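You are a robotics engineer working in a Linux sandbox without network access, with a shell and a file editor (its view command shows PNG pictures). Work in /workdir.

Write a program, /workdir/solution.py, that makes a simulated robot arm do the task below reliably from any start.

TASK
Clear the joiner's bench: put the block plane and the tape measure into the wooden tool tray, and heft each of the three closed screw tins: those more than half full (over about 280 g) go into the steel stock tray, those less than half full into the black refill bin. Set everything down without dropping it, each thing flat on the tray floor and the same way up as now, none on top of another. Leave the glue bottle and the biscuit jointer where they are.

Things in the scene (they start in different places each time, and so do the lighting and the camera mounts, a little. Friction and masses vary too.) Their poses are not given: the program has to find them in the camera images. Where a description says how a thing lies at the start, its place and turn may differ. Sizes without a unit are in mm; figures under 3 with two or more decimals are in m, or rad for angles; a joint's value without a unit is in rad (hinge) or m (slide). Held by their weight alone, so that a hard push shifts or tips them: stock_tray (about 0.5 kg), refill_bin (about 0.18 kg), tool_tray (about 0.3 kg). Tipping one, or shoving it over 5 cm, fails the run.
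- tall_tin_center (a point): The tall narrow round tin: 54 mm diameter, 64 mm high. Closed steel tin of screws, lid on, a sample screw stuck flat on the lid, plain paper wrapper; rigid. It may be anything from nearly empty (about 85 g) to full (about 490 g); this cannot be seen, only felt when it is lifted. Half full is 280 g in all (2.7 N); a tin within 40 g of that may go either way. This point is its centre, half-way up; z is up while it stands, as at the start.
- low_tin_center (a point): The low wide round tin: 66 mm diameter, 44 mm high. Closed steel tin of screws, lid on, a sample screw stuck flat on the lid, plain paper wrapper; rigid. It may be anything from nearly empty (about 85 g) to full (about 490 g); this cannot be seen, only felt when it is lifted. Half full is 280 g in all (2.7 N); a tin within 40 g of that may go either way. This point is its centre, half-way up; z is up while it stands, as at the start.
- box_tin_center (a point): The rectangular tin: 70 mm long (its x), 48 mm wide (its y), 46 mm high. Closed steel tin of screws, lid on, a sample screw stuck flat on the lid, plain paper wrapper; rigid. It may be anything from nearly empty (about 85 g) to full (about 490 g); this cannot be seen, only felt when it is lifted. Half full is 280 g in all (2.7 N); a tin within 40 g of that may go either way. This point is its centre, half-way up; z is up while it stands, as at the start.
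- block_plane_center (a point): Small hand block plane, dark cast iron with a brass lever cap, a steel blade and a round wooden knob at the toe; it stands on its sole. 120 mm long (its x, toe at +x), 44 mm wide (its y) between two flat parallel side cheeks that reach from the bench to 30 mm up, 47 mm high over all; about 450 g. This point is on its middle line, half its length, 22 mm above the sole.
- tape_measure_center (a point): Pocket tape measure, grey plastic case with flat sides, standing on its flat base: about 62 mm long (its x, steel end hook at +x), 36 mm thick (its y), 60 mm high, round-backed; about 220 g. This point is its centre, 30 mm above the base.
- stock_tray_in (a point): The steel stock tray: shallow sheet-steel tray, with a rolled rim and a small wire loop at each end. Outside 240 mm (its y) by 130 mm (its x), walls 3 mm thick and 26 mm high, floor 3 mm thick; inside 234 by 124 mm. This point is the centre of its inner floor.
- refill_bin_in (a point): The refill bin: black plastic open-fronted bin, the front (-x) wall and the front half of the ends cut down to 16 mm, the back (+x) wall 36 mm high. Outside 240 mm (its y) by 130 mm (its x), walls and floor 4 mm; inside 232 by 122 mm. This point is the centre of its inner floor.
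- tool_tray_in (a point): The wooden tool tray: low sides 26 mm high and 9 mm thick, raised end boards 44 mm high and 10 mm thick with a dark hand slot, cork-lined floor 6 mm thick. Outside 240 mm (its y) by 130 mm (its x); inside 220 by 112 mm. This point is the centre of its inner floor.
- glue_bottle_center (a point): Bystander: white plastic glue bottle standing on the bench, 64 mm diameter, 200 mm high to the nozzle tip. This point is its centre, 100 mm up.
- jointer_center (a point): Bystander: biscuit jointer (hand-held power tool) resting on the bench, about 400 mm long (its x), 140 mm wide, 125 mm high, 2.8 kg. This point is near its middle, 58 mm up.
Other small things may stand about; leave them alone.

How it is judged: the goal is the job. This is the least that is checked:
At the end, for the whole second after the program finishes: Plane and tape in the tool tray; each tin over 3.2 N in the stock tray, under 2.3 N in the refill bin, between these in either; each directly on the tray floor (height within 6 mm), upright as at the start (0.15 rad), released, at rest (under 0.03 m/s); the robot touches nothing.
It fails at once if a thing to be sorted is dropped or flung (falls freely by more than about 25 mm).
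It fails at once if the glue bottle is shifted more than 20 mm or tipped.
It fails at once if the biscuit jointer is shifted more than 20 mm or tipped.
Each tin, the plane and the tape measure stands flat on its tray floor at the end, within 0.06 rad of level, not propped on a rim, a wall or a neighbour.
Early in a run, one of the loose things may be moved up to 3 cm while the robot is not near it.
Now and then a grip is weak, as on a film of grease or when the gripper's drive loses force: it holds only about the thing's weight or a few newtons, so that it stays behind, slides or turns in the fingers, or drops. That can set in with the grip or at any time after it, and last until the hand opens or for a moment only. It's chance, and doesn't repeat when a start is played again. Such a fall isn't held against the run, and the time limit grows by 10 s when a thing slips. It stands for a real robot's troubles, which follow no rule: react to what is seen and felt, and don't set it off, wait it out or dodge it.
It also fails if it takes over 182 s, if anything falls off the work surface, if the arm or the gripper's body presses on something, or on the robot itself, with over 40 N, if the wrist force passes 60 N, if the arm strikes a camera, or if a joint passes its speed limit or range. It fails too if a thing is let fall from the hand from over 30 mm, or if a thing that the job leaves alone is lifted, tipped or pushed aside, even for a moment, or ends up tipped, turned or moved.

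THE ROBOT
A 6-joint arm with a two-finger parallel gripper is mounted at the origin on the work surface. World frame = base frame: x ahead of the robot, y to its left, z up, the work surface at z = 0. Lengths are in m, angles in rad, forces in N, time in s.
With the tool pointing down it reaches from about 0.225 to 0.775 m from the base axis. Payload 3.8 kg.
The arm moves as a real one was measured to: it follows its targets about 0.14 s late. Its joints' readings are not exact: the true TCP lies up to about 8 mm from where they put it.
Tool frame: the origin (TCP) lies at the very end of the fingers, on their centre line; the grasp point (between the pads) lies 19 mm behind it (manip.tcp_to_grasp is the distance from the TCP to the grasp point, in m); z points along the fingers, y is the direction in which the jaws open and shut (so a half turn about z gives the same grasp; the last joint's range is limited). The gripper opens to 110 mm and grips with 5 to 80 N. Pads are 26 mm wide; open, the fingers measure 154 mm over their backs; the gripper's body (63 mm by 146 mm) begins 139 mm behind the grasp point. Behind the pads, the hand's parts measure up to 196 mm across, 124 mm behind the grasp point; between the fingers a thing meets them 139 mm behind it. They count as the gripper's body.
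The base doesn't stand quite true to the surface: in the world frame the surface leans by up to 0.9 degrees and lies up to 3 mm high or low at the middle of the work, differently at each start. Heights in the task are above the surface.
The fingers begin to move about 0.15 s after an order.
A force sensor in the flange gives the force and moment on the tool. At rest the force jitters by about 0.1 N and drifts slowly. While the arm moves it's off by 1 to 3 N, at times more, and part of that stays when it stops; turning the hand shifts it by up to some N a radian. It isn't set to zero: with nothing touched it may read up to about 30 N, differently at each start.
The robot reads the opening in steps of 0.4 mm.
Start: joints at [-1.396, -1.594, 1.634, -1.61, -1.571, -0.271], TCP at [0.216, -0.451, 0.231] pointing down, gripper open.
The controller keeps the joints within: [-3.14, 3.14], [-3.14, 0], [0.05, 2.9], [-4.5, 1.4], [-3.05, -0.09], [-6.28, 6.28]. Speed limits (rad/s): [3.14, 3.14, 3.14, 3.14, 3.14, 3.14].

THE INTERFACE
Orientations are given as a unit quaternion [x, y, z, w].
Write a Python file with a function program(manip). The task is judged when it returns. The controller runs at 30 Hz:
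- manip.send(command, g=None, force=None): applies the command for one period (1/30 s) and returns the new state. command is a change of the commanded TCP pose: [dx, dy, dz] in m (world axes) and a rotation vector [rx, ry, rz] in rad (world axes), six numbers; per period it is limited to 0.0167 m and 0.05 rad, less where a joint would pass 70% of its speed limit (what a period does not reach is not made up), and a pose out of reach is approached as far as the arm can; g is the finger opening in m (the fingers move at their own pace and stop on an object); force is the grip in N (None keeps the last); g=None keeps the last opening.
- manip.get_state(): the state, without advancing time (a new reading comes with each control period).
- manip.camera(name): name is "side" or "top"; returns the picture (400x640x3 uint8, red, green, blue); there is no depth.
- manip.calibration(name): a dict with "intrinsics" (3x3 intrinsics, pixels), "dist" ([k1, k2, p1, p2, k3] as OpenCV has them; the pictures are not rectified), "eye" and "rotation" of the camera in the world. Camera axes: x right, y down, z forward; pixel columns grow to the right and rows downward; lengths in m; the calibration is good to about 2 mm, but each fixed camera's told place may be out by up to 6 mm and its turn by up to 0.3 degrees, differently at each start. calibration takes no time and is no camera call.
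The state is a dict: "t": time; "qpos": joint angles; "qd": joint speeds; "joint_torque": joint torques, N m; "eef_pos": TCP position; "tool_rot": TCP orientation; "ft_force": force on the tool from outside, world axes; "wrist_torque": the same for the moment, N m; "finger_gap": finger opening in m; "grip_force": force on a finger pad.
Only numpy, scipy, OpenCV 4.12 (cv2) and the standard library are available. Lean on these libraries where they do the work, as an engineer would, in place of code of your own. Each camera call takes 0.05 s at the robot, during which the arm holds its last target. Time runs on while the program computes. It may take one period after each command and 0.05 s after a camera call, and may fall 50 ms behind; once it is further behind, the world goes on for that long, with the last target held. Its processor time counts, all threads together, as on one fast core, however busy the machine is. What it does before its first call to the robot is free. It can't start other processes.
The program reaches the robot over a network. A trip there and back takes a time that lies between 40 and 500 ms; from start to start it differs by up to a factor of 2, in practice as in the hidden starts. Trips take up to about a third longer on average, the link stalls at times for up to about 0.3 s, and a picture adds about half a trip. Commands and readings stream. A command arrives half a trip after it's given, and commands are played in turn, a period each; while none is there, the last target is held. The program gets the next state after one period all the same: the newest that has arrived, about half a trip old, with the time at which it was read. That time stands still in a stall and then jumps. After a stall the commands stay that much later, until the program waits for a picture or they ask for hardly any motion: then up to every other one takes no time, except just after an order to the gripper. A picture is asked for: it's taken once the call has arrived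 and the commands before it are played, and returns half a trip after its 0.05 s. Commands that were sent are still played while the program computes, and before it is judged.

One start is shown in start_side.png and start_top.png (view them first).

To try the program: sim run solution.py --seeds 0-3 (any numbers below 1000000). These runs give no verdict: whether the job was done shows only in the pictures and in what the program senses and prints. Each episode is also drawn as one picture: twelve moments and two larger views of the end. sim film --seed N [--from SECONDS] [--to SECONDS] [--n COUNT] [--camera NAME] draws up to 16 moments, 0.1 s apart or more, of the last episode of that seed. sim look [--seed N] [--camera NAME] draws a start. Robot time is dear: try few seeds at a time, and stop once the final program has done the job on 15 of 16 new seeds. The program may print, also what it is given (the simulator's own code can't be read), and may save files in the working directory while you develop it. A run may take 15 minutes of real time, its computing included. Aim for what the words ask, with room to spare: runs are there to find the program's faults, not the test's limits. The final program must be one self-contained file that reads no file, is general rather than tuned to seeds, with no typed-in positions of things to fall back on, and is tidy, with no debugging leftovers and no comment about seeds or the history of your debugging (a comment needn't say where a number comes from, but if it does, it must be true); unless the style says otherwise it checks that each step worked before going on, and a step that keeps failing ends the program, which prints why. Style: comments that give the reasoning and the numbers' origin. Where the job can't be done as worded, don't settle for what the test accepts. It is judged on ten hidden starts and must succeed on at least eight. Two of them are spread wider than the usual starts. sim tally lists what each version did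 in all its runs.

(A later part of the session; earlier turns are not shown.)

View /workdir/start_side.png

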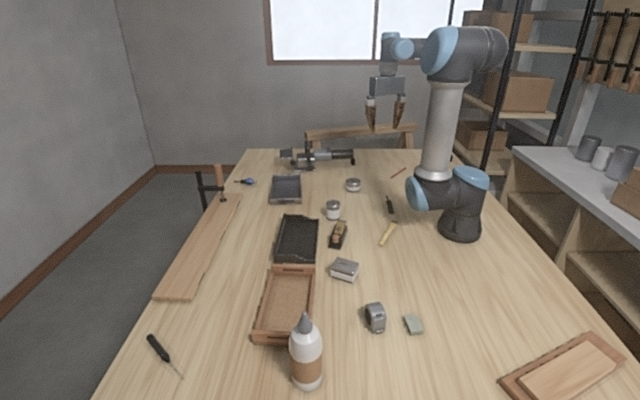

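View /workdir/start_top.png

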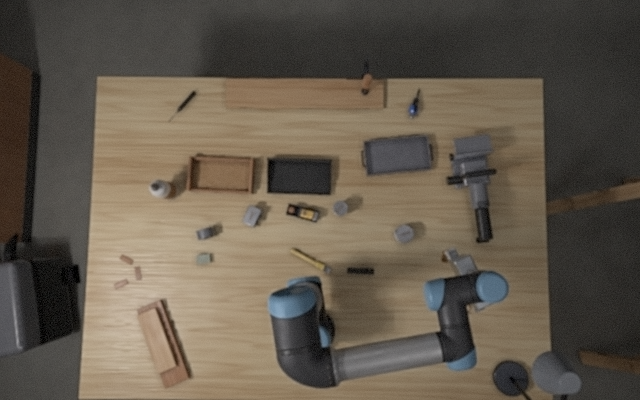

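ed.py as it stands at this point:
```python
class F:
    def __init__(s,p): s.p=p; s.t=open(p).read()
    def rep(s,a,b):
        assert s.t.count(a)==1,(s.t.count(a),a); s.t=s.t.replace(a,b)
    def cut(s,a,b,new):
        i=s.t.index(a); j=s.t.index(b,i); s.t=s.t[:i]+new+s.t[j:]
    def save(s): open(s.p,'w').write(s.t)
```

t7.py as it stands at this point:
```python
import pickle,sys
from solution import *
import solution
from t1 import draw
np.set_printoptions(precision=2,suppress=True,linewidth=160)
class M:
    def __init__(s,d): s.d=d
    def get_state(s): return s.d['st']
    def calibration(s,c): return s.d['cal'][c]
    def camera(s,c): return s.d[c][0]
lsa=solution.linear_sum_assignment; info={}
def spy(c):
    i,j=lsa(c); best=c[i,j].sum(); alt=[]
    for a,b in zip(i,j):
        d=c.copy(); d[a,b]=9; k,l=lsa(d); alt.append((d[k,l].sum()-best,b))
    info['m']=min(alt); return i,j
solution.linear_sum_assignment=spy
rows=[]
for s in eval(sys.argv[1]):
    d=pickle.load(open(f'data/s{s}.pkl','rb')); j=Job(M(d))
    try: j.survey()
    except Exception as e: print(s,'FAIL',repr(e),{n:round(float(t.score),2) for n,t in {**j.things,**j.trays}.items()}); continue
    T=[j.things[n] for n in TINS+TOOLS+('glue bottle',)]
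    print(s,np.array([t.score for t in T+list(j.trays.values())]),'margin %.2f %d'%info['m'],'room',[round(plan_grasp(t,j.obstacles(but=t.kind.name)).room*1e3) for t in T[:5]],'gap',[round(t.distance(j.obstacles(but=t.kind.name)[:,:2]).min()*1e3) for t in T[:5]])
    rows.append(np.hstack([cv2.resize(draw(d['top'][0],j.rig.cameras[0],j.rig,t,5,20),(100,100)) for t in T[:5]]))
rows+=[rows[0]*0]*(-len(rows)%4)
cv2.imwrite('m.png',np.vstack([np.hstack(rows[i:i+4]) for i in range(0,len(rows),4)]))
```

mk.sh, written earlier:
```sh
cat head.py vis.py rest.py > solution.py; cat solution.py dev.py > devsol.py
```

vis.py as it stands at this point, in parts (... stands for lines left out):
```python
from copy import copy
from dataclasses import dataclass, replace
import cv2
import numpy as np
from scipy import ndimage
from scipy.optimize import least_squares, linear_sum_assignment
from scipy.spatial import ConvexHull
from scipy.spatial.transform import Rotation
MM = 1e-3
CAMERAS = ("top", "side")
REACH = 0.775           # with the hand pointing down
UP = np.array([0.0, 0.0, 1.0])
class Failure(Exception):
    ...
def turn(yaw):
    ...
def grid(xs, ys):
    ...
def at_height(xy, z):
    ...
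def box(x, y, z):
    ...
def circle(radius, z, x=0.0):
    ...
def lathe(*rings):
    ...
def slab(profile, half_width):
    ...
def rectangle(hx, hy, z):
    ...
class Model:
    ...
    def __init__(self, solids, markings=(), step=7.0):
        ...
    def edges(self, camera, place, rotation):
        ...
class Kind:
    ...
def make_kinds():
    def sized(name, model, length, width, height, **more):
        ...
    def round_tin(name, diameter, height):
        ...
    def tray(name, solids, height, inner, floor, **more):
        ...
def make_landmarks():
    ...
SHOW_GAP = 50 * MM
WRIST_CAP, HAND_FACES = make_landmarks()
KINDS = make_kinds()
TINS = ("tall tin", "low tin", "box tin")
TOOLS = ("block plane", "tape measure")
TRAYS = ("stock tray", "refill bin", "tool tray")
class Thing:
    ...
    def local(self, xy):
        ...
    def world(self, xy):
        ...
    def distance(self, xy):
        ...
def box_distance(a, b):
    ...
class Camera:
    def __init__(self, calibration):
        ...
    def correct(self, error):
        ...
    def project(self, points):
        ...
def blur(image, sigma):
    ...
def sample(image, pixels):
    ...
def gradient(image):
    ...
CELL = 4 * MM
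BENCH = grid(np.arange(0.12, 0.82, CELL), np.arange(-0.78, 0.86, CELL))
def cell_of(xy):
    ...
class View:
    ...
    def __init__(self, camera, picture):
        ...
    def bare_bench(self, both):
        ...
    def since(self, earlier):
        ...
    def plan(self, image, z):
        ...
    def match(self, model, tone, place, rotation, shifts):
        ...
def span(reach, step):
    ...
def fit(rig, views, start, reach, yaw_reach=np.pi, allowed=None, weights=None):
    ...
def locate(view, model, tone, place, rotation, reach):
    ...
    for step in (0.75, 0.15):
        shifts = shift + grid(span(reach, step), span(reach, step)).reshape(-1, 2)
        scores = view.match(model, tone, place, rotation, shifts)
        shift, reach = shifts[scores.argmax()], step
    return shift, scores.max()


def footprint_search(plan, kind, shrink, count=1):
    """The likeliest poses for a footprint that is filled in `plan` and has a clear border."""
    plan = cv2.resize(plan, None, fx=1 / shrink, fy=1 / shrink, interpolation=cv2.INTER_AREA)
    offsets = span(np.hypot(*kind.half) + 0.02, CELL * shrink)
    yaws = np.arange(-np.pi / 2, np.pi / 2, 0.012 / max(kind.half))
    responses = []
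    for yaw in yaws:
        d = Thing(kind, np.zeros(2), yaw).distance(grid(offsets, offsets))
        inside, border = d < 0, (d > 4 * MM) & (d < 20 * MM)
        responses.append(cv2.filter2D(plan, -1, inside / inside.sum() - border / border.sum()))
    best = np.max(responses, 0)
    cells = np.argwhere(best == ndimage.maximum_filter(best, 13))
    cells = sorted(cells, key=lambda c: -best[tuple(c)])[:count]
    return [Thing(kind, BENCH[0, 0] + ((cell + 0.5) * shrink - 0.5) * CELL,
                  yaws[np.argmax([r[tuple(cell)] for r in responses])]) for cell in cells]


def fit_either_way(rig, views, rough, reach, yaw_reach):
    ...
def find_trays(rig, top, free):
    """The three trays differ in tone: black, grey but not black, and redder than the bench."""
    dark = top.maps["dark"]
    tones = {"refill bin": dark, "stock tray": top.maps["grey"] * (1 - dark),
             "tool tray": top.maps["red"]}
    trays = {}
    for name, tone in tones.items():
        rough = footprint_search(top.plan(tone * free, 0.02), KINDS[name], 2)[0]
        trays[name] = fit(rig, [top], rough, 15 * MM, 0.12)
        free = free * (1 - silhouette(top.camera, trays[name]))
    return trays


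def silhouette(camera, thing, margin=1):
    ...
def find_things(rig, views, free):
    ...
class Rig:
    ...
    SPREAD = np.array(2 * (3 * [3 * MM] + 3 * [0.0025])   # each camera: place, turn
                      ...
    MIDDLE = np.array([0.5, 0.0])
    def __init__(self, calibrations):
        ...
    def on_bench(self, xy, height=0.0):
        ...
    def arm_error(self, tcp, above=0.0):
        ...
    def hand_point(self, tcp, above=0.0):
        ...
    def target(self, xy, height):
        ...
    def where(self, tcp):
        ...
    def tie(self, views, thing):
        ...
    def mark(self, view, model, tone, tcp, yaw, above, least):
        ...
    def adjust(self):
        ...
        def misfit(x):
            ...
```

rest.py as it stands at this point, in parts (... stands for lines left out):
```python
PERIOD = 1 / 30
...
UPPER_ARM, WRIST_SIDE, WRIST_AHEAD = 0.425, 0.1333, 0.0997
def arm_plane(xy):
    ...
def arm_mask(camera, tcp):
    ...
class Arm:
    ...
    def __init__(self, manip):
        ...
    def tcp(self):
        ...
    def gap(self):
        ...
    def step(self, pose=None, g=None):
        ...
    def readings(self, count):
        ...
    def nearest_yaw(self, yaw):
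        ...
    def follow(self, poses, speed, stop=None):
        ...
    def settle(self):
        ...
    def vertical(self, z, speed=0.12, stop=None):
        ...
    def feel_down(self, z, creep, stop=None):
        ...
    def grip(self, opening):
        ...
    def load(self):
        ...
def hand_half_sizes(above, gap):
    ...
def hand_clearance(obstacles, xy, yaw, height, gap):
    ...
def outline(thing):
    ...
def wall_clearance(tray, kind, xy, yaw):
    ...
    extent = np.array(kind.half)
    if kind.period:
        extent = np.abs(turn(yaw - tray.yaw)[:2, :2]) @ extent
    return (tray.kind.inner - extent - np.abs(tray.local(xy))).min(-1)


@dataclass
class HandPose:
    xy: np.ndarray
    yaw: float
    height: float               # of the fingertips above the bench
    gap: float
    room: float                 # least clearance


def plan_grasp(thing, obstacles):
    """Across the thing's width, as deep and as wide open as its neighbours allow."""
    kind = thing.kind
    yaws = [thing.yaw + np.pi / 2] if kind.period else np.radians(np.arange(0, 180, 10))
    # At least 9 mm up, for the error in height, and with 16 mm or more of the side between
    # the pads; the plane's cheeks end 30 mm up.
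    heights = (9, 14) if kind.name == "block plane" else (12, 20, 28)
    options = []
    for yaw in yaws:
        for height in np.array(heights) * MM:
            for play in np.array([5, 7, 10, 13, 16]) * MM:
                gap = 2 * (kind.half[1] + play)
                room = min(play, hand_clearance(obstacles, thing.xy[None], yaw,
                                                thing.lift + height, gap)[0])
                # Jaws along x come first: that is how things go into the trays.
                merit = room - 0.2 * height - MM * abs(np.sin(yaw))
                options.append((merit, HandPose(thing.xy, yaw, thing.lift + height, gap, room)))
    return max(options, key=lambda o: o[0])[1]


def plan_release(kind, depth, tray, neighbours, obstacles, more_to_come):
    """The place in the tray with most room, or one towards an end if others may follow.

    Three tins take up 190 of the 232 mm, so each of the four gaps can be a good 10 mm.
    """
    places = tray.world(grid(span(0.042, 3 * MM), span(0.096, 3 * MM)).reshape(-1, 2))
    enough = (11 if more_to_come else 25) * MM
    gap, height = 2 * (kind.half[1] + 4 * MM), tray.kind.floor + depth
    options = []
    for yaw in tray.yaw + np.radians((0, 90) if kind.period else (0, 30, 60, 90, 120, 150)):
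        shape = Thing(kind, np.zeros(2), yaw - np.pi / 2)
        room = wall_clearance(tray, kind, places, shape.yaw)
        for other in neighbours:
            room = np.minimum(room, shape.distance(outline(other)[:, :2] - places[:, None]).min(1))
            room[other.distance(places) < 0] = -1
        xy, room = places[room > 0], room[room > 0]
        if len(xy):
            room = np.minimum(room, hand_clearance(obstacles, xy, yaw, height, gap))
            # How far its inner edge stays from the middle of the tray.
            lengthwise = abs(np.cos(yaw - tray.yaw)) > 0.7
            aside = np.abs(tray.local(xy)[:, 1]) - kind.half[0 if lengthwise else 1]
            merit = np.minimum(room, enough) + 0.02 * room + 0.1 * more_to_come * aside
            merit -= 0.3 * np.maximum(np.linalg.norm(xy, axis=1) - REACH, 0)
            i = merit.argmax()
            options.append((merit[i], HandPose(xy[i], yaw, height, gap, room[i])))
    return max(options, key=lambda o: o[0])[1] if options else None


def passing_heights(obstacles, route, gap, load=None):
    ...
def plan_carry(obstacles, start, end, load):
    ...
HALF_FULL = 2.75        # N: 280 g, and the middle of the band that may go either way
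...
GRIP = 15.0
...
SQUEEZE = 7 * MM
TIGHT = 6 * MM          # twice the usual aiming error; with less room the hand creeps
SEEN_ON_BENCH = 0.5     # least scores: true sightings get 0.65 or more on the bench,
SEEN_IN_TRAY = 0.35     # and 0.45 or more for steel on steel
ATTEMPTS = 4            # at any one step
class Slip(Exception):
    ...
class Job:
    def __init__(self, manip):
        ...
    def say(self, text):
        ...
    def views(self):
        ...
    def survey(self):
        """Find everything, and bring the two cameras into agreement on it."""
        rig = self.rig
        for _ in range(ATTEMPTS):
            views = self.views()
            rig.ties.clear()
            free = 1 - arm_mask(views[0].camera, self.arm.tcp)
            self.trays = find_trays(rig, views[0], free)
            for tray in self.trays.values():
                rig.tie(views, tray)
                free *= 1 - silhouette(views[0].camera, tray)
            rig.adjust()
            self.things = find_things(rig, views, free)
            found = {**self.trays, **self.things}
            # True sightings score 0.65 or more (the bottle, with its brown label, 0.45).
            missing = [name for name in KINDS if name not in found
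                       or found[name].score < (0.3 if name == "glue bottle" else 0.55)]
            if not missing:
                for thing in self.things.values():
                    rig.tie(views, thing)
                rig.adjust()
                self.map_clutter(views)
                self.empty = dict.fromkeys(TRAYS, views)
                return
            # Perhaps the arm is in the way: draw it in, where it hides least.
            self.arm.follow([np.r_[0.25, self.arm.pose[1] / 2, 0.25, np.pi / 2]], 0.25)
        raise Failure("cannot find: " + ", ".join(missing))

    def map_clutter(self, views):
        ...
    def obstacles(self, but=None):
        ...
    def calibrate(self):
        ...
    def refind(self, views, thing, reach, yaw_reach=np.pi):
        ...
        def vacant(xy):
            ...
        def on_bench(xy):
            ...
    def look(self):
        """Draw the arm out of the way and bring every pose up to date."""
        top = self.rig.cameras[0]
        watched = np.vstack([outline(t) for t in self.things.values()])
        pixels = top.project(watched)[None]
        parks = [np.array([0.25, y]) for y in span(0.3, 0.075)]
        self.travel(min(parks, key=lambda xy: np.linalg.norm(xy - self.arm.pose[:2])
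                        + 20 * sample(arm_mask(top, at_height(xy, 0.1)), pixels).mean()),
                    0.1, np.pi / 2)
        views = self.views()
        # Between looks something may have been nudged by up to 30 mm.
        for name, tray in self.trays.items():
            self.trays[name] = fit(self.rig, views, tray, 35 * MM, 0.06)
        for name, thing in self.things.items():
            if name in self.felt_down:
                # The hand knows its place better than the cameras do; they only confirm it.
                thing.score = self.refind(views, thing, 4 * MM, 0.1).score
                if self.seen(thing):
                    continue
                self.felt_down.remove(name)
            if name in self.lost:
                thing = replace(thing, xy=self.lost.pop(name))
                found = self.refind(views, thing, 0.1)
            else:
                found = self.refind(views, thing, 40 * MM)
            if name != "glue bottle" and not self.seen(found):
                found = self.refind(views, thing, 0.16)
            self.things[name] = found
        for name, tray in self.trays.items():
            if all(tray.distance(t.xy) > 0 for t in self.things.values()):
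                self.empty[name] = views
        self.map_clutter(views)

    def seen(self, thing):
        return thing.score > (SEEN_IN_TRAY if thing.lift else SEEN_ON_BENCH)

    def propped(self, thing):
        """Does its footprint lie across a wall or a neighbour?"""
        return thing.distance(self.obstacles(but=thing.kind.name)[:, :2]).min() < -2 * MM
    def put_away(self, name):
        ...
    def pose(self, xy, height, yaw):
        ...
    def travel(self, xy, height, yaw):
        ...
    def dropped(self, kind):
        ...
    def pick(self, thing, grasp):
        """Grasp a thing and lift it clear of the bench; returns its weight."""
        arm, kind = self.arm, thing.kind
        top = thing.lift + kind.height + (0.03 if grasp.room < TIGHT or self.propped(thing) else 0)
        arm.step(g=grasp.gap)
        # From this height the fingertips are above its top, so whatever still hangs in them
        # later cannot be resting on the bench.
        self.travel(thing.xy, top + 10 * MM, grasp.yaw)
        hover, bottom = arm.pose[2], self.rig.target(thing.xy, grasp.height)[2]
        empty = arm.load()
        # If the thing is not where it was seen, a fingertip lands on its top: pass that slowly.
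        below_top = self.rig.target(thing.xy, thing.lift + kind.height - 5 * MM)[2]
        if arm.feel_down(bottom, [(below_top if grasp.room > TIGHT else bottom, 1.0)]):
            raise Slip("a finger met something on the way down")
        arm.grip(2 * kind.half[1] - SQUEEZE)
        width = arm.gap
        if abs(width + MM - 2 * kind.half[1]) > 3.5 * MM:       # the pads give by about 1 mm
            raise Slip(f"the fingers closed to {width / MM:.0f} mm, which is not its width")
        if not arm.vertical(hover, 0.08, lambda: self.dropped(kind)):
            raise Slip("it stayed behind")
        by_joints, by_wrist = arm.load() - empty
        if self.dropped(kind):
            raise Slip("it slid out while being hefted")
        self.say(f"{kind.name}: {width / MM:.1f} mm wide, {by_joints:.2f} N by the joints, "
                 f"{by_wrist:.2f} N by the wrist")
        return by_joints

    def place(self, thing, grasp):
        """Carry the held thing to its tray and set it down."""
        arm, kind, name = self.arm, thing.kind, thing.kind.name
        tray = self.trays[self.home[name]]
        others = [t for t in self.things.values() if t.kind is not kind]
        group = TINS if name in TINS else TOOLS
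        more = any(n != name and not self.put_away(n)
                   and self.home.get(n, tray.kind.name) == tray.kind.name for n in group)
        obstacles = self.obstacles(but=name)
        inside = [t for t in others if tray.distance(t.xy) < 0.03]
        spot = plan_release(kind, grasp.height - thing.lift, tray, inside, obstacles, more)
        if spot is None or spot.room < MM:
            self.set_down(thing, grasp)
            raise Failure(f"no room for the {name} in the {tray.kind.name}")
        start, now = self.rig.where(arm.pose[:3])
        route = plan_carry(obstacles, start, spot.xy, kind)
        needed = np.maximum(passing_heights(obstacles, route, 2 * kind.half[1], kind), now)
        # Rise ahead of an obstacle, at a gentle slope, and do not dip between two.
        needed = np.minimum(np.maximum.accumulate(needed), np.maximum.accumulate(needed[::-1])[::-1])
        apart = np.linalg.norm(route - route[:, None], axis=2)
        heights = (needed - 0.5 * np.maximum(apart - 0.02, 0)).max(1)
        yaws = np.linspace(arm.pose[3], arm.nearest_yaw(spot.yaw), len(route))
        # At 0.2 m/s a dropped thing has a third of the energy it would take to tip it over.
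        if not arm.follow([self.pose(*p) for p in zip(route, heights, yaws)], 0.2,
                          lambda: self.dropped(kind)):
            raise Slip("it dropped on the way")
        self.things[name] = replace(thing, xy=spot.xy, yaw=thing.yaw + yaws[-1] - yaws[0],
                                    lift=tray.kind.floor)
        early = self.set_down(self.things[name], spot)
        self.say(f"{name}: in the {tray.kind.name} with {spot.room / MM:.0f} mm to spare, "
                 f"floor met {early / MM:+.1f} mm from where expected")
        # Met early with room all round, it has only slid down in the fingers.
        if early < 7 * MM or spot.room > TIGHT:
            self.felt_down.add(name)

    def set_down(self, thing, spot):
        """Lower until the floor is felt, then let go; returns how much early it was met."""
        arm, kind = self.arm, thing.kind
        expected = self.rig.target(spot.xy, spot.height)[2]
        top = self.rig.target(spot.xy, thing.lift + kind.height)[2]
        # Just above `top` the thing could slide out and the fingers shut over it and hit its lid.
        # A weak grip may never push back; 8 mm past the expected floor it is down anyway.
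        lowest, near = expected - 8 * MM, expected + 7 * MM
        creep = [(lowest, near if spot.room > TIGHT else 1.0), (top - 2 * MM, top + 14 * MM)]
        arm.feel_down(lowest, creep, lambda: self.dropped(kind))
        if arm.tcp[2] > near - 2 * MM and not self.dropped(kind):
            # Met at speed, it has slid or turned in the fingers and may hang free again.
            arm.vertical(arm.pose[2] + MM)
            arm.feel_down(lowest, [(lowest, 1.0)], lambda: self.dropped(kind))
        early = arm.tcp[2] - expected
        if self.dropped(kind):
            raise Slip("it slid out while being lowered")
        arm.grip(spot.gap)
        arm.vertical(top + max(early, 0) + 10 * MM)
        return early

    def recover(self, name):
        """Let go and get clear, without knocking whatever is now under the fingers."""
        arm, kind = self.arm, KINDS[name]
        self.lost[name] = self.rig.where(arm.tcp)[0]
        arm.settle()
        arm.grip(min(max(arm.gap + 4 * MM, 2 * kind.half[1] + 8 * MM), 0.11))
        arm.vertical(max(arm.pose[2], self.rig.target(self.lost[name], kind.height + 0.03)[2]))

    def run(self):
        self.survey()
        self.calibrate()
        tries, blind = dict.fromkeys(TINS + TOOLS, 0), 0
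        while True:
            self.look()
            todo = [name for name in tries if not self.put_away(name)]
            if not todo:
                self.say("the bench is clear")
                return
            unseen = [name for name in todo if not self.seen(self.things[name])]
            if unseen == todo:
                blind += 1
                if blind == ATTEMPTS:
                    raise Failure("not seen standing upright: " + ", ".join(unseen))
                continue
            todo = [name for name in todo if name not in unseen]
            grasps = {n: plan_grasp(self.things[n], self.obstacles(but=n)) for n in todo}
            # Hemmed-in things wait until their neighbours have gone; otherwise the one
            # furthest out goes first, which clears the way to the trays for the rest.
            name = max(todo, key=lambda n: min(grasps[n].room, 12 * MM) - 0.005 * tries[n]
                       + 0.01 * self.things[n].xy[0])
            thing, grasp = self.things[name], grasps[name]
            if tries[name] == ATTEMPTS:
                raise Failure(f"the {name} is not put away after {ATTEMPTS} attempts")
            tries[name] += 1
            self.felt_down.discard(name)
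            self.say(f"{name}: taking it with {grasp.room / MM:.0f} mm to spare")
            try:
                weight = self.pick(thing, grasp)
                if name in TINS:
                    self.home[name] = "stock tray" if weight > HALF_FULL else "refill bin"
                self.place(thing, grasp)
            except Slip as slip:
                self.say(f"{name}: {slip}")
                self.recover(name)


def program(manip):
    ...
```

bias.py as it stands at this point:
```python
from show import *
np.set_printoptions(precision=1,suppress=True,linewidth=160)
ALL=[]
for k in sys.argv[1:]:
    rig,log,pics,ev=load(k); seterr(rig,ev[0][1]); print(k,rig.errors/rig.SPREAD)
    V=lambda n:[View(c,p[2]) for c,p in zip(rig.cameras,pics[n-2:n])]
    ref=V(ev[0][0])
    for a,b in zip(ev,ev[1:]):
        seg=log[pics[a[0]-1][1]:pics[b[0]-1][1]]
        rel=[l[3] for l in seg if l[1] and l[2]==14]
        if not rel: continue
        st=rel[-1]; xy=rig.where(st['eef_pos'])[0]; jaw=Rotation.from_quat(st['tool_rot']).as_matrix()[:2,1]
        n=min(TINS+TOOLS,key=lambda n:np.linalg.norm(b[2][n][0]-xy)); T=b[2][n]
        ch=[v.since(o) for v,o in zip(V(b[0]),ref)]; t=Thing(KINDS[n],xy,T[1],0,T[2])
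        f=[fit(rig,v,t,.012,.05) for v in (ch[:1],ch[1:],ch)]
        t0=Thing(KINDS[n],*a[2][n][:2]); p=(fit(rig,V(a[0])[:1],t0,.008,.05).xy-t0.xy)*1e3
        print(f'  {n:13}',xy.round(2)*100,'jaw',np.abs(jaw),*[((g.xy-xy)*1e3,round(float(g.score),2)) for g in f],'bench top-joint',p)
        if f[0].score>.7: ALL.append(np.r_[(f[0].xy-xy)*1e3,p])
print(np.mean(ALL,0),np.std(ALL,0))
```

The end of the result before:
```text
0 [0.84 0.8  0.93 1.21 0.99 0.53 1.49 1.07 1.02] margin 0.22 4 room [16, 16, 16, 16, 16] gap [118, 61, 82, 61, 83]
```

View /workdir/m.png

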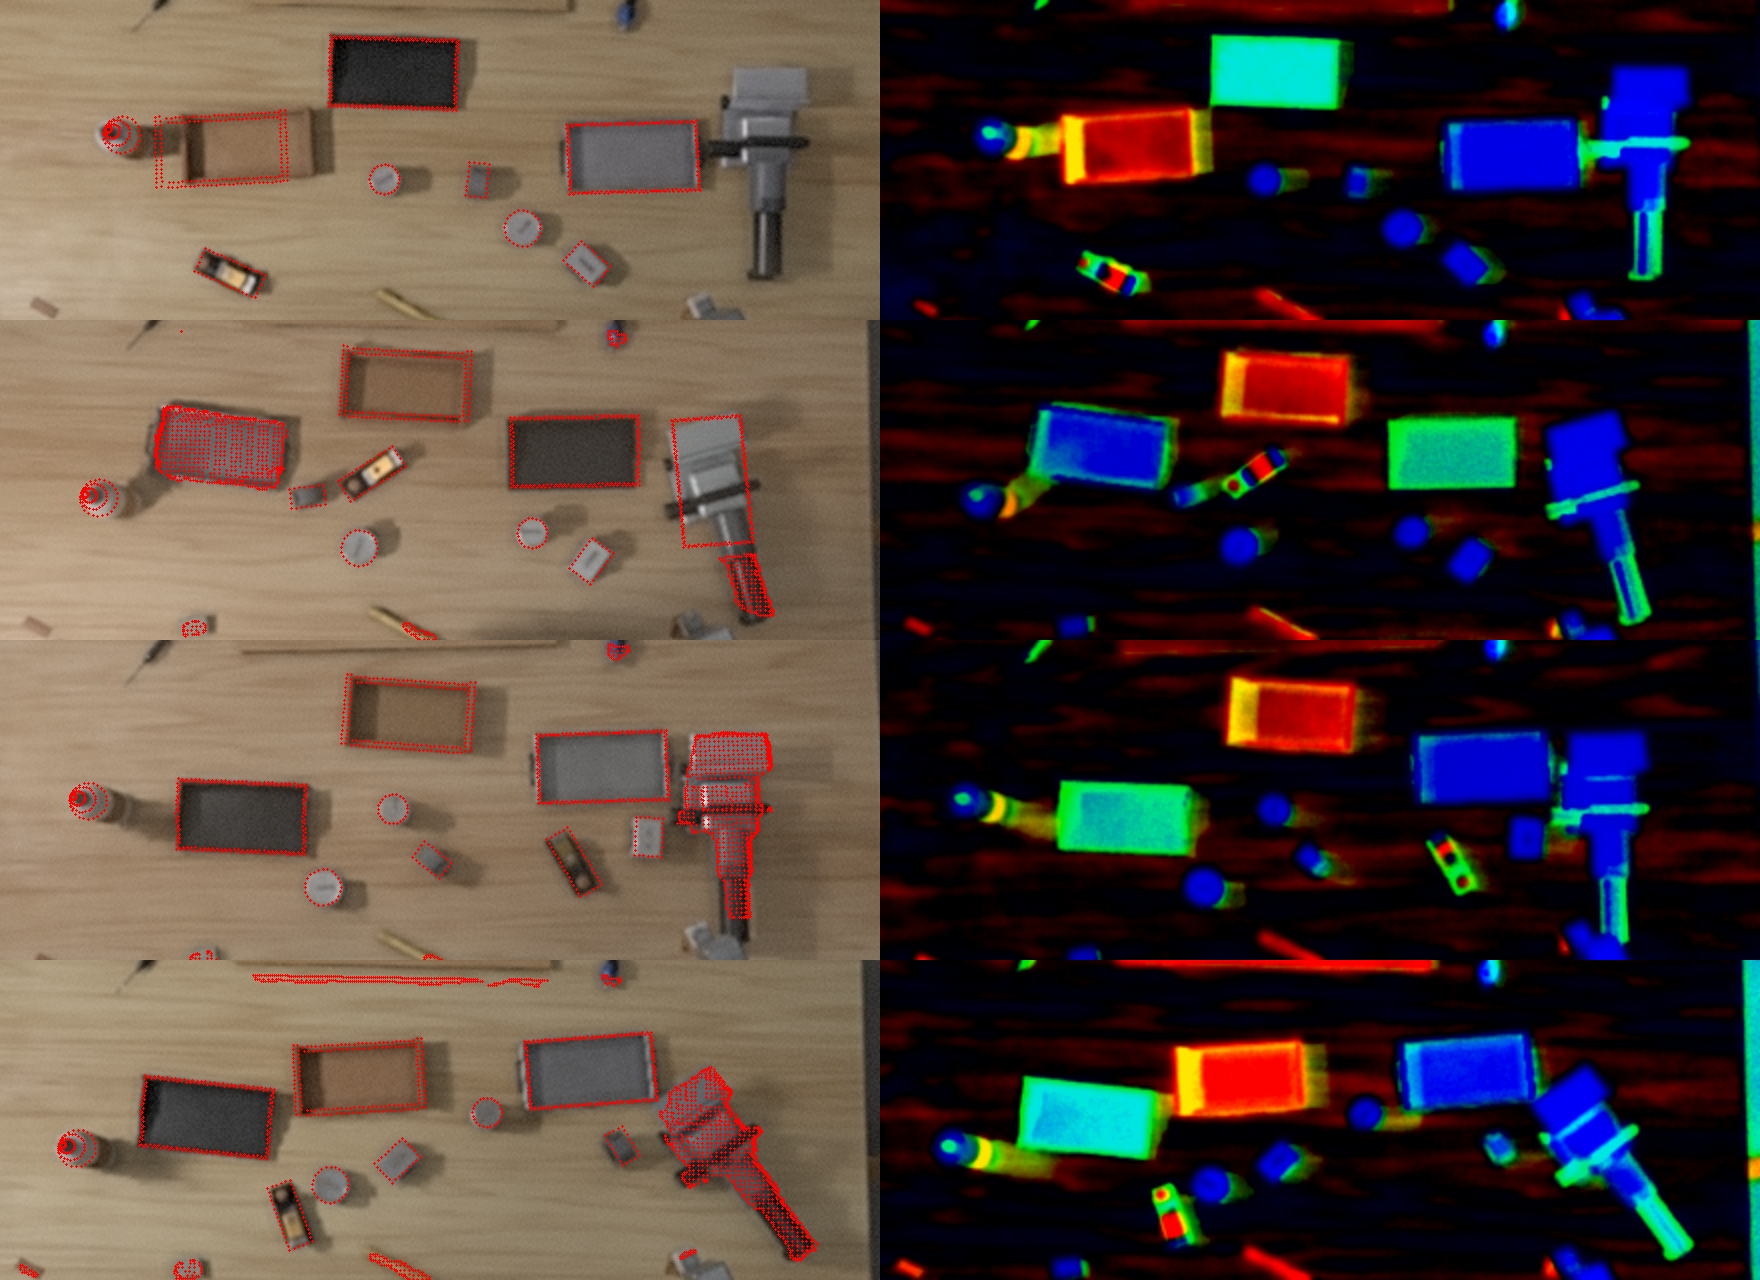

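```bash
cd /workdir; python3 - <<'E'
from ed import F
v=F('vis.py')
v.cut("        rough = footprint_search(top.plan(tone","        free = free * (1 - sil",'''        # Tone alone can be misled by the jointer or a shadow, so the edges decide.
        roughs = footprint_search(top.plan(tone * free, 0.02), KINDS[name], 2, 4)
        trays[name] = max((fit(rig, [top], rough, 70 * MM, 0.1) for rough in roughs
                           if sample(free, top.camera.project(at_height(rough.xy, 0.02))[None, None])),
                          key=lambda t: t.score)
''')
v.rep('''for rough in roughs
                           if sample(free, top.camera.project(at_height(rough.xy, 0.02))[None, None])),
''','''for rough in roughs),
''')
v.rep("roughs = footprint_search(top.plan(tone * free, 0.02), KINDS[name], 2, 4)","plan = top.plan(tone * free, 0.02)\n        roughs = footprint_search(plan, KINDS[name], 2, 4)")
v.rep('''        trays[name] = max((fit(rig, [top], rough, 70 * MM, 0.1) for rough in roughs),
                          key=lambda t: t.score)
''','''        trays[name] = max((fit(rig, [top], rough, 70 * MM, 0.1) for rough in roughs),
                          key=lambda t: t.score * (plan[t.distance(BENCH) < 0].mean() > 0.3))
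''')
v.rep("shrink, count=1):","shrink, count):")
v.save()
r=F('rest.py')
r.rep('''class HandPose:
''','''class HandPose:
    held: Kind                  # with its half sizes across and along the jaws
''')
r.cut("def plan_grasp(","def plan_release(",'''def plan_grasp(thing, obstacles):
    """Between two parallel sides, as deep and as wide open as the neighbours allow."""
    kind = thing.kind
    if kind.period == 0:
        # Jaws along x have a slight edge: that is how things go into the trays.
        ways = [(kind, yaw, MM * np.sin(yaw)) for yaw in np.radians(np.arange(0, 180, 10))]
    else:
        ways = [(kind, thing.yaw + np.pi / 2, 0.0)]
    if kind.name == "box tin":
        ways.append((replace(kind, half=kind.half[::-1]), thing.yaw, 4 * MM))
    # At least 9 mm up, for the error in height, and with 16 mm or more of the side between
    # the pads; the plane's cheeks end 30 mm up.
    depths = np.array((9, 14) if kind.name == "block plane" else (12, 20, 28)) * MM
    options = []
    for held, yaw, handicap in ways:
        for height in thing.lift + depths:
            for play in np.array([5, 7, 10, 13, 16]) * MM:
                gap = 2 * (held.half[1] + play)
                room = min(play, hand_clearance(obstacles, thing.xy[None], yaw, height, gap)[0])
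                options.append((room - 0.2 * height - handicap,
                                HandPose(held, thing.xy, yaw, height, gap, room)))
    return max(options, key=lambda o: o[0])[1]


''')
r.rep("HandPose(xy[i], yaw","HandPose(kind, xy[i], yaw")
r.rep("arm, kind = self.arm, thing.kind\n        top =","arm, kind = self.arm, grasp.held\n        top =")
r.rep("arm, kind, name = self.arm, thing.kind, thing.kind.name","arm, kind, name = self.arm, grasp.held, thing.kind.name")
r.rep("if t.kind is not kind]","if t is not thing]")
r.rep("arm, kind = self.arm, thing.kind\n        expected","arm, kind = self.arm, spot.held\n        expected")
r.rep("def recover(self, name):","def recover(self, kind):")
r.rep("arm, kind = self.arm, KINDS[name]","arm, name = self.arm, kind.name")
r.rep("self.recover(name)","self.recover(grasp.held)")
r.rep("abs(np.cos(yaw - tray.yaw)) > 0.7","abs(np.cos(yaw - tray.yaw)) > 0.7")
r.rep('''            self.trays[name] = fit(self.rig, views, tray, 35 * MM, 0.06)
''','''            found = fit(self.rig, views, tray, 40 * MM, 0.2, weights=(2, 1))
            # Contents hide part of the rim and blur the fit by a few millimetres.
            if not self.contents(tray) or np.linalg.norm(found.xy - tray.xy) > 8 * MM:
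                self.trays[name] = found
''')
r.rep("if all(tray.distance(t.xy) > 0 for t in self.things.values()):","if not self.contents(tray):")
r.rep('''    def seen(self''','''    def contents(self, tray):
        return [t for t in self.things.values() if tray.distance(t.xy) < 0]

    def seen(self''')
r.rep('''        others = [t for t in self.things.values() if t is not thing]
        group''','''        group''')
r.rep("inside = [t for t in others if tray.distance(t.xy) < 0.03]","inside = [t for t in self.contents(tray) if t is not thing]")
r.rep("0.3 if name == \"glue bottle\" else 0.55","0.3 if name == \"glue bottle\" else 0.55")
r.save()
E
sh mk.sh; sed -i 's/if l\[1\] and l\[2\]==14/if l[1] and l[3]["grip_force"]>5/' bias.py; OMP_NUM_THREADS=1 python3 t7.py "range(60)" > t7.log; grep -E "^(24|34|49|2) |FAIL" t7.log; python3 - <<'E'
import re,numpy as np
A=np.array([[float(x) for x in re.search(r'\[(.*?)\]',l).group(1).split()] for l in open('/workdir/t7.log')]); print(A.min(0),len(A))
E
sim run devsol.py --seeds 49-49 | tee r2.log;  sim run devsol.py --seeds 10-14 | tee -a r2.log
```

```text
2 [0.75 0.91 0.8  1.27 0.84 0.61 1.47 1.09 0.98] margin 0.20 2 room [16, 16, 16, 7, 5] gap [56, 33, 55, 33, 37]
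24 [0.8  0.78 0.72 1.41 0.95 0.68 1.68 1.09 0.93] margin 0.19 1 room [16, 16, 16, 16, 16] gap [111, 55, 61, 116, 56]
34 [0.76 0.79 0.79 1.01 0.81 0.53 1.41 1.   0.83] margin 0.31 0 room [16, 16, 16, 16, 16] gap [62, 57, 66, 27, 27]
49 [0.76 0.91 0.96 1.29 0.83 0.54 1.39 0.92 0.9 ] margin 0.33 4 room [16, 16, 10, 16, 16] gap [55, 40, 13, 47, 55]
[0.66 0.7  0.69 1.01 0.71 0.47 0.99 0.89 0.76] 60
seed 49: ran (111.65 s, 3.81 s of it while the program computed)
  peaks (forces smoothed over 0.04 s; joint_speed as a share of its limit): {'wrist_N': 19.7, 'joint_speed': 0.49}
  printed:
             look: low 0.92 | tape 0.85 | box 0.94 | tall 0.78 | glue 0.55 | block 1.35 [4, 18, 3]
       9.9 s  tall tin: taking it with 16 mm to spare
      19.4 s  tall tin: 52.1 mm wide, 4.80 N by the joints, 4.89 N by the wrist
      30.0 s  tall tin: in the stock tray with 12 mm to spare, floor met +0.5 mm from where expected
             look: low 0.90 | tape 0.83 | box 0.95 | tall 1.12 | glue 0.55 | block 1.33 [0, 0, 0]
      33.3 s  tape measure: taking it with 16 mm to spare
      42.2 s  tape measure: 35.8 mm wide, 2.52 N by the joints, 2.87 N by the wrist
      49.2 s  tape measure: in the tool tray with 13 mm to spare, floor met +2.3 mm from where expected
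             look: low 0.92 | tape 1.18 | box 0.94 | tall 1.12 | glue 0.55 | block 1.35 [0, 0, 0]
      51.6 s  block plane: taking it with 16 mm to spare
      60.3 s  block plane: 43.1 mm wide, 4.50 N by the joints, 4.67 N by the wrist
      69.5 s  block plane: in the tool tray with 14 mm to spare, floor met +2.4 mm from where expected
             look: low 0.92 | tape 1.10 | box 0.95 | tall 1.09 | glue 0.55 | block 0.98 [0, 0, 0]
      72.0 s  low tin: taking it with 16 mm to spare
      80.6 s  low tin: 64.1 mm wide, 1.63 N by the joints, 2.47 N by the wrist
      86.8 s  low tin: in the refill bin with 11 mm to spare, floor met +0.9 mm from where expected
             look: low 1.88 | tape 1.09 | box 0.94 | tall 1.08 | glue 0.55 | block 0.96 [0, 0, 0]
      89.5 s  box tin: taking it with 7 mm to spare
      99.7 s  box tin: 68.8 mm wide, 3.01 N by the joints, 3.21 N by the wrist
     107.6 s  box tin: in the stock tray with 31 mm to spare, floor met +0.8 mm from where expected
             look: low 1.88 | tape 1.10 | box 1.21 | tall 1.01 | glue 0.55 | block 0.96 [0, 0, 0]
     109.8 s  the bench is clear
    key 338566
seed 49 drawn, picture: /workdir/pics/film_77_49.png
1 run
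seed 10: ran (140.96 s, 13.18 s of it while the program computed)
  peaks (forces smoothed over 0.04 s; joint_speed as a share of its limit): {'wrist_N': 16.42, 'joint_speed': 0.47}
  printed:
             look: box 0.77 d=[-1 -3] | tape 0.80 d=[-1  3] | glue 0.58 | low 0.82 | tall 0.70 d=[-1 -4] | block 1.07 [15, 1, 0]
      11.0 s  tall tin: taking it with 16 mm to spare
      20.5 s  tall tin: 52.1 mm wide, 1.44 N by the joints, 2.14 N by the wrist
      28.3 s  tall tin: in the refill bin with 11 mm to spare, floor met -0.4 mm from where expected
             look: box 0.78 | tape 0.80 | glue 0.58 | low 0.82 | tall 1.61 | block 1.10 [0, 0, 0]
      30.8 s  low tin: taking it with 16 mm to spare
      39.9 s  low tin: 64.1 mm wide, 2.65 N by the joints, 3.24 N by the wrist
      49.2 s  low tin: in the refill bin with 11 mm to spare, floor met -1.5 mm from where expected
             look: box 0.77 | tape 0.80 | glue 0.58 | low 1.50 | tall 1.46 | block 1.10 [0, 0, 0]
      52.0 s  tape measure: taking it with 16 mm to spare
      61.7 s  tape measure: 35.5 mm wide, 2.07 N by the joints, 2.66 N by the wrist
      69.3 s  tape measure: in the tool tray with 13 mm to spare, floor met -0.1 mm from where expected
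             look: box 0.77 | tape 1.10 | glue 0.57 | low 1.50 | tall 1.45 | block 1.10 [0, 0, 0]
      71.8 s  box tin: taking it with 16 mm to spare
      80.3 s  box tin: 47.4 mm wide, 2.59 N by the joints, 3.14 N by the wrist
      88.4 s  box tin: in the refill bin with 10 mm to spare, floor met -0.3 mm from where expected
             look: box 1.27 | tape 1.11 | glue 0.58 | low 1.43 | tall 1.39 | block 1.10 [0, 0, 0]
      91.0 s  block plane: taking it with 16 mm to spare
      98.5 s  block plane: a finger met something on the way down
             look: box 1.27 | tape 1.10 | glue 0.57 | low 1.43 | tall 1.38 | block 1.07 [0, 0, 0]
     102.1 s  block plane: taking it with 16 mm to spare
     109.9 s  block plane: a finger met something on the way down
             look: box 1.26 | tape 1.10 | glue 0.57 | low 1.43 | tall 1.37 | block 1.07 [0, 0, 0]
     113.4 s  block plane: taking it with 16 mm to spare
     121.2 s  block plane: a finger met something on the way down
             look: box 1.25 | tape 1.10 | glue 0.58 | low 1.43 | tall 1.38 | block 1.07 [0, 0, 0]
     124.8 s  block plane: taking it with 16 mm to spare
     133.3 s  block plane: a finger met something on the way down
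             look: box 1.26 | tape 1.11 | glue 0.58 | low 1.43 | tall 1.37 | block 1.07 [0, 0, 0]
    Stopped: the block plane is not put away after 4 attempts
    key 379307
seed 11: ran (117.67 s, 3.97 s of it while the program computed)
  peaks (forces smoothed over 0.04 s; joint_speed as a share of its limit): {'wrist_N': 25.73, 'joint_speed': 0.59}
  printed:
             look: tape 0.84 d=[-3  3] | tall 0.72 d=[  3 -19] | low 0.77 d=[-3  2] | box 0.98 | glue 0.59 d=[-2  3] | block 1.26 [5, 5, 7]
      10.8 s  box tin: taking it with 16 mm to spare
      20.3 s  box tin: 47.4 mm wide, 2.18 N by the joints, 2.26 N by the wrist
      29.5 s  box tin: in the refill bin with 11 mm to spare, floor met +0.1 mm from where expected
             look: tape 0.83 | tall 0.70 | low 0.77 | box 1.75 | glue 0.59 | block 1.25 [0, 1, 0]
      31.7 s  low tin: taking it with 16 mm to spare
      40.8 s  low tin: 64.1 mm wide, 3.59 N by the joints, 4.36 N by the wrist
      49.3 s  low tin: in the stock tray with 12 mm to spare, floor met +0.8 mm from where expected
             look: tape 0.83 | tall 0.70 | low 0.54 | box 1.74 | glue 0.58 | block 1.25 [0, 0, 0]
      52.0 s  tall tin: taking it with 16 mm to spare
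      61.9 s  tall tin: 52.1 mm wide, 4.41 N by the joints, 4.76 N by the wrist
      71.5 s  tall tin: in the stock tray with 30 mm to spare, floor met +1.0 mm from where expected
             look: tape 0.90 | tall 0.48 | low 0.52 | box 1.76 | glue 0.59 d=[ 0 -3] | block 1.25 [0, 0, 0]
      74.0 s  block plane: taking it with 16 mm to spare
      83.2 s  block plane: 43.1 mm wide, 3.53 N by the joints, 3.99 N by the wrist
      90.8 s  block plane: in the tool tray with 11 mm to spare, floor met -0.2 mm from where expected
             look: tape 0.90 | tall 0.50 | low 0.52 | box 1.74 | glue 0.59 | block 1.30 [0, 0, 0]
      93.5 s  tape measure: taking it with 16 mm to spare
     102.8 s  tape measure: 35.1 mm wide, 1.86 N by the joints, 2.47 N by the wrist
     113.2 s  tape measure: in the tool tray with 13 mm to spare, floor met -0.4 mm from where expected
             look: tape 1.05 | tall 0.49 | low 0.52 | box 1.77 | glue 0.58 | block 1.22 [0, 0, 0]
     115.6 s  the bench is clear
    key 320206
seed 12: ran (129.14 s, 3.98 s of it while the program computed)
  peaks (forces smoothed over 0.04 s; joint_speed as a share of its limit): {'wrist_N': 19.04, 'joint_speed': 0.54}
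  printed:
             look: tall 0.73 d=[-4 -2] | low 0.93 d=[-3 -2] | box 0.98 d=[-3 -1] | tape 0.96 d=[-3 -1] | glue 0.61 d=[-2 -4] | block 1.21 d=[16  9] [4, 4, 4]
      10.5 s  block plane: taking it with 16 mm to spare
      19.8 s  block plane: 43.1 mm wide, 4.46 N by the joints, 4.69 N by the wrist
      26.5 s  block plane: in the tool tray with 11 mm to spare, floor met +2.1 mm from where expected
             look: tall 0.73 | low 0.93 | box 0.93 | tape 0.95 | glue 0.61 | block 1.05 [0, 0, 0]
      29.1 s  box tin: taking it with 16 mm to spare
      38.5 s  box tin: 47.4 mm wide, 3.67 N by the joints, 3.57 N by the wrist
      46.4 s  box tin: in the stock tray with 12 mm to spare, floor met +1.3 mm from where expected
             look: tall 0.74 | low 0.92 | box 0.72 | tape 0.95 | glue 0.61 | block 1.04 [0, 0, 0]
      48.6 s  low tin: taking it with 16 mm to spare
      58.0 s  low tin: 64.4 mm wide, 3.19 N by the joints, 3.02 N by the wrist
      67.4 s  low tin: in the stock tray with 12 mm to spare, floor met +2.5 mm from where expected
             look: tall 0.75 | low 0.83 | box 0.69 | tape 0.97 | glue 0.62 | block 1.04 [0, 0, 0]
      70.6 s  tape measure: taking it with 16 mm to spare
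      80.3 s  tape measure: it stayed behind
             look: tall 0.73 | low 0.83 | box 0.67 | tape 0.97 | glue 0.61 | block 1.04 [0, 0, 0]
      83.6 s  tall tin: taking it with 16 mm to spare
      93.6 s  tall tin: 52.1 mm wide, 3.70 N by the joints, 4.42 N by the wrist
     102.3 s  tall tin: in the stock tray with 12 mm to spare, floor met +1.7 mm from where expected
             look: tall 0.60 | low 0.85 | box 0.69 | tape 0.97 | glue 0.61 | block 1.04 [0, 0, 0]
     104.7 s  tape measure: taking it with 16 mm to spare
     115.0 s  tape measure: 35.5 mm wide, 2.21 N by the joints, 2.94 N by the wrist
     124.5 s  tape measure: in the tool tray with 13 mm to spare, floor met +2.3 mm from where expected
             look: tall 0.59 | low 0.84 | box 0.67 | tape 1.02 | glue 0.62 | block 1.01 [0, 0, 0]
     126.9 s  the bench is clear
    key 325647
seed 13: ran (111.43 s, 3.43 s of it while the program computed)
  peaks (forces smoothed over 0.04 s; joint_speed as a share of its limit): {'wrist_N': 17.57, 'joint_speed': 0.54}
  printed:
             look: low 0.82 d=[-5 -4] | tall 0.80 d=[-5 -3] | box 0.82 d=[-4 -2] | glue 0.58 d=[-2  2] | tape 0.94 d=[-5 -3] | block 1.22 d=[-5 -4] [25, 9, 1]
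       9.8 s  block plane: taking it with 16 mm to spare
      19.0 s  block plane: 43.1 mm wide, 4.83 N by the joints, 5.52 N by the wrist
      28.7 s  block plane: in the tool tray with 11 mm to spare, floor met +4.2 mm from where expected
             look: low 0.82 | tall 0.80 | box 0.81 | glue 0.58 | tape 0.93 | block 1.10 [0, 0, 0]
      31.2 s  tape measure: taking it with 16 mm to spare
      41.0 s  tape measure: 35.8 mm wide, 2.23 N by the joints, 2.46 N by the wrist
      50.1 s  tape measure: in the tool tray with 13 mm to spare, floor met +3.2 mm from where expected
             look: low 0.82 | tall 0.80 | box 0.81 | glue 0.58 | tape 1.02 | block 1.04 [0, 0, 0]
      52.7 s  box tin: taking it with 16 mm to spare
      61.0 s  box tin: 47.4 mm wide, 3.82 N by the joints, 3.90 N by the wrist
      67.8 s  box tin: in the stock tray with 12 mm to spare, floor met +1.3 mm from where expected
             look: low 0.82 | tall 0.81 | box 0.42 | glue 0.58 | tape 1.01 | block 1.03 [0, 0, 0]
      69.9 s  tall tin: taking it with 16 mm to spare
      79.3 s  tall tin: 52.1 mm wide, 1.35 N by the joints, 1.59 N by the wrist
      88.5 s  tall tin: in the refill bin with 11 mm to spare, floor met -0.8 mm from where expected
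             look: low 0.82 | tall 1.81 | box 0.40 | glue 0.59 | tape 1.01 | block 1.03 [0, 0, 0]
      91.0 s  low tin: taking it with 16 mm to spare
     100.0 s  low tin: 64.1 mm wide, 3.23 N by the joints, 3.73 N by the wrist
     107.2 s  low tin: in the stock tray with 27 mm to spare, floor met +1.9 mm from where expected
             look: low 0.40 | tall 1.81 | box 0.41 | glue 0.57 | tape 1.01 | block 1.03 [0, 0, 0]
     109.4 s  the bench is clear
    key 374049
seed 14: ran (116.89 s, 3.88 s of it while the program computed)
  peaks (forces smoothed over 0.04 s; joint_speed as a share of its limit): {'wrist_N': 17.24, 'joint_speed': 0.51}
  printed:
             look: box 0.86 d=[-3 -5] | low 1.06 d=[-2 -3] | glue 0.51 | tall 0.88 d=[-2 -4] | tape 0.88 d=[-2 -5] | block 1.44 d=[-2 -4] [4, 14, 5]
      10.6 s  tape measure: taking it with 16 mm to spare
      21.2 s  tape measure: 35.1 mm wide, 2.31 N by the joints, 2.52 N by the wrist
      27.8 s  tape measure: in the tool tray with 13 mm to spare, floor met +2.0 mm from where expected
             look: box 0.86 | low 1.05 | glue 0.51 | tall 0.92 | tape 1.12 | block 1.47 [0, 0, 0]
      30.3 s  tall tin: taking it with 16 mm to spare
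      40.5 s  tall tin: 52.1 mm wide, 4.10 N by the joints, 4.35 N by the wrist
      51.0 s  tall tin: in the stock tray with 12 mm to spare, floor met +1.7 mm from where expected
             look: box 0.86 | low 1.05 | glue 0.51 | tall 0.94 | tape 1.12 | block 1.47 [0, 0, 0]
      54.3 s  block plane: taking it with 16 mm to spare
      63.6 s  block plane: 43.1 mm wide, 4.68 N by the joints, 5.30 N by the wrist
      72.1 s  block plane: in the tool tray with 14 mm to spare, floor met +3.5 mm from where expected
             look: box 0.87 | low 1.04 | glue 0.51 | tall 0.95 | tape 0.96 | block 1.20 [0, 0, 0]
      74.7 s  low tin: taking it with 16 mm to spare
      84.2 s  low tin: 64.1 mm wide, 3.45 N by the joints, 3.60 N by the wrist
      93.2 s  low tin: in the stock tray with 12 mm to spare, floor met +2.4 mm from where expected
             look: box 0.86 | low 0.63 | glue 0.51 | tall 0.95 | tape 0.94 | block 1.19 [0, 0, 0]
      95.7 s  box tin: taking it with 16 mm to spare
     104.0 s  box tin: 47.4 mm wide, 1.92 N by the joints, 1.98 N by the wrist
     112.6 s  box tin: in the refill bin with 26 mm to spare, floor met +1.2 mm from where expected
             look: box 1.60 | low 0.63 | glue 0.51 | tall 0.93 | tape 0.95 | block 1.19 [0, 0, 0]
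     114.9 s  the bench is clear
    key 342488
seed 10 drawn, picture: /workdir/pics/film_82_10.png
seed 11 drawn, picture: /workdir/pics/film_82_11.png
seed 12 drawn, picture: /workdir/pics/film_82_12.png
seed 13 drawn, picture: /workdir/pics/film_82_13.png
seed 14 drawn, picture: /workdir/pics/film_82_14.png
5 run
/workdir/solution.py:424: RuntimeWarning: Mean of empty slice.
  key=lambda t: t.score * (plan[t.distance(BENCH) < 0].mean() > 0.3))
numpy/_core/_methods.py:144: RuntimeWarning: invalid value encountered in divide
  ret = ret.dtype.type(ret / rcount)
```

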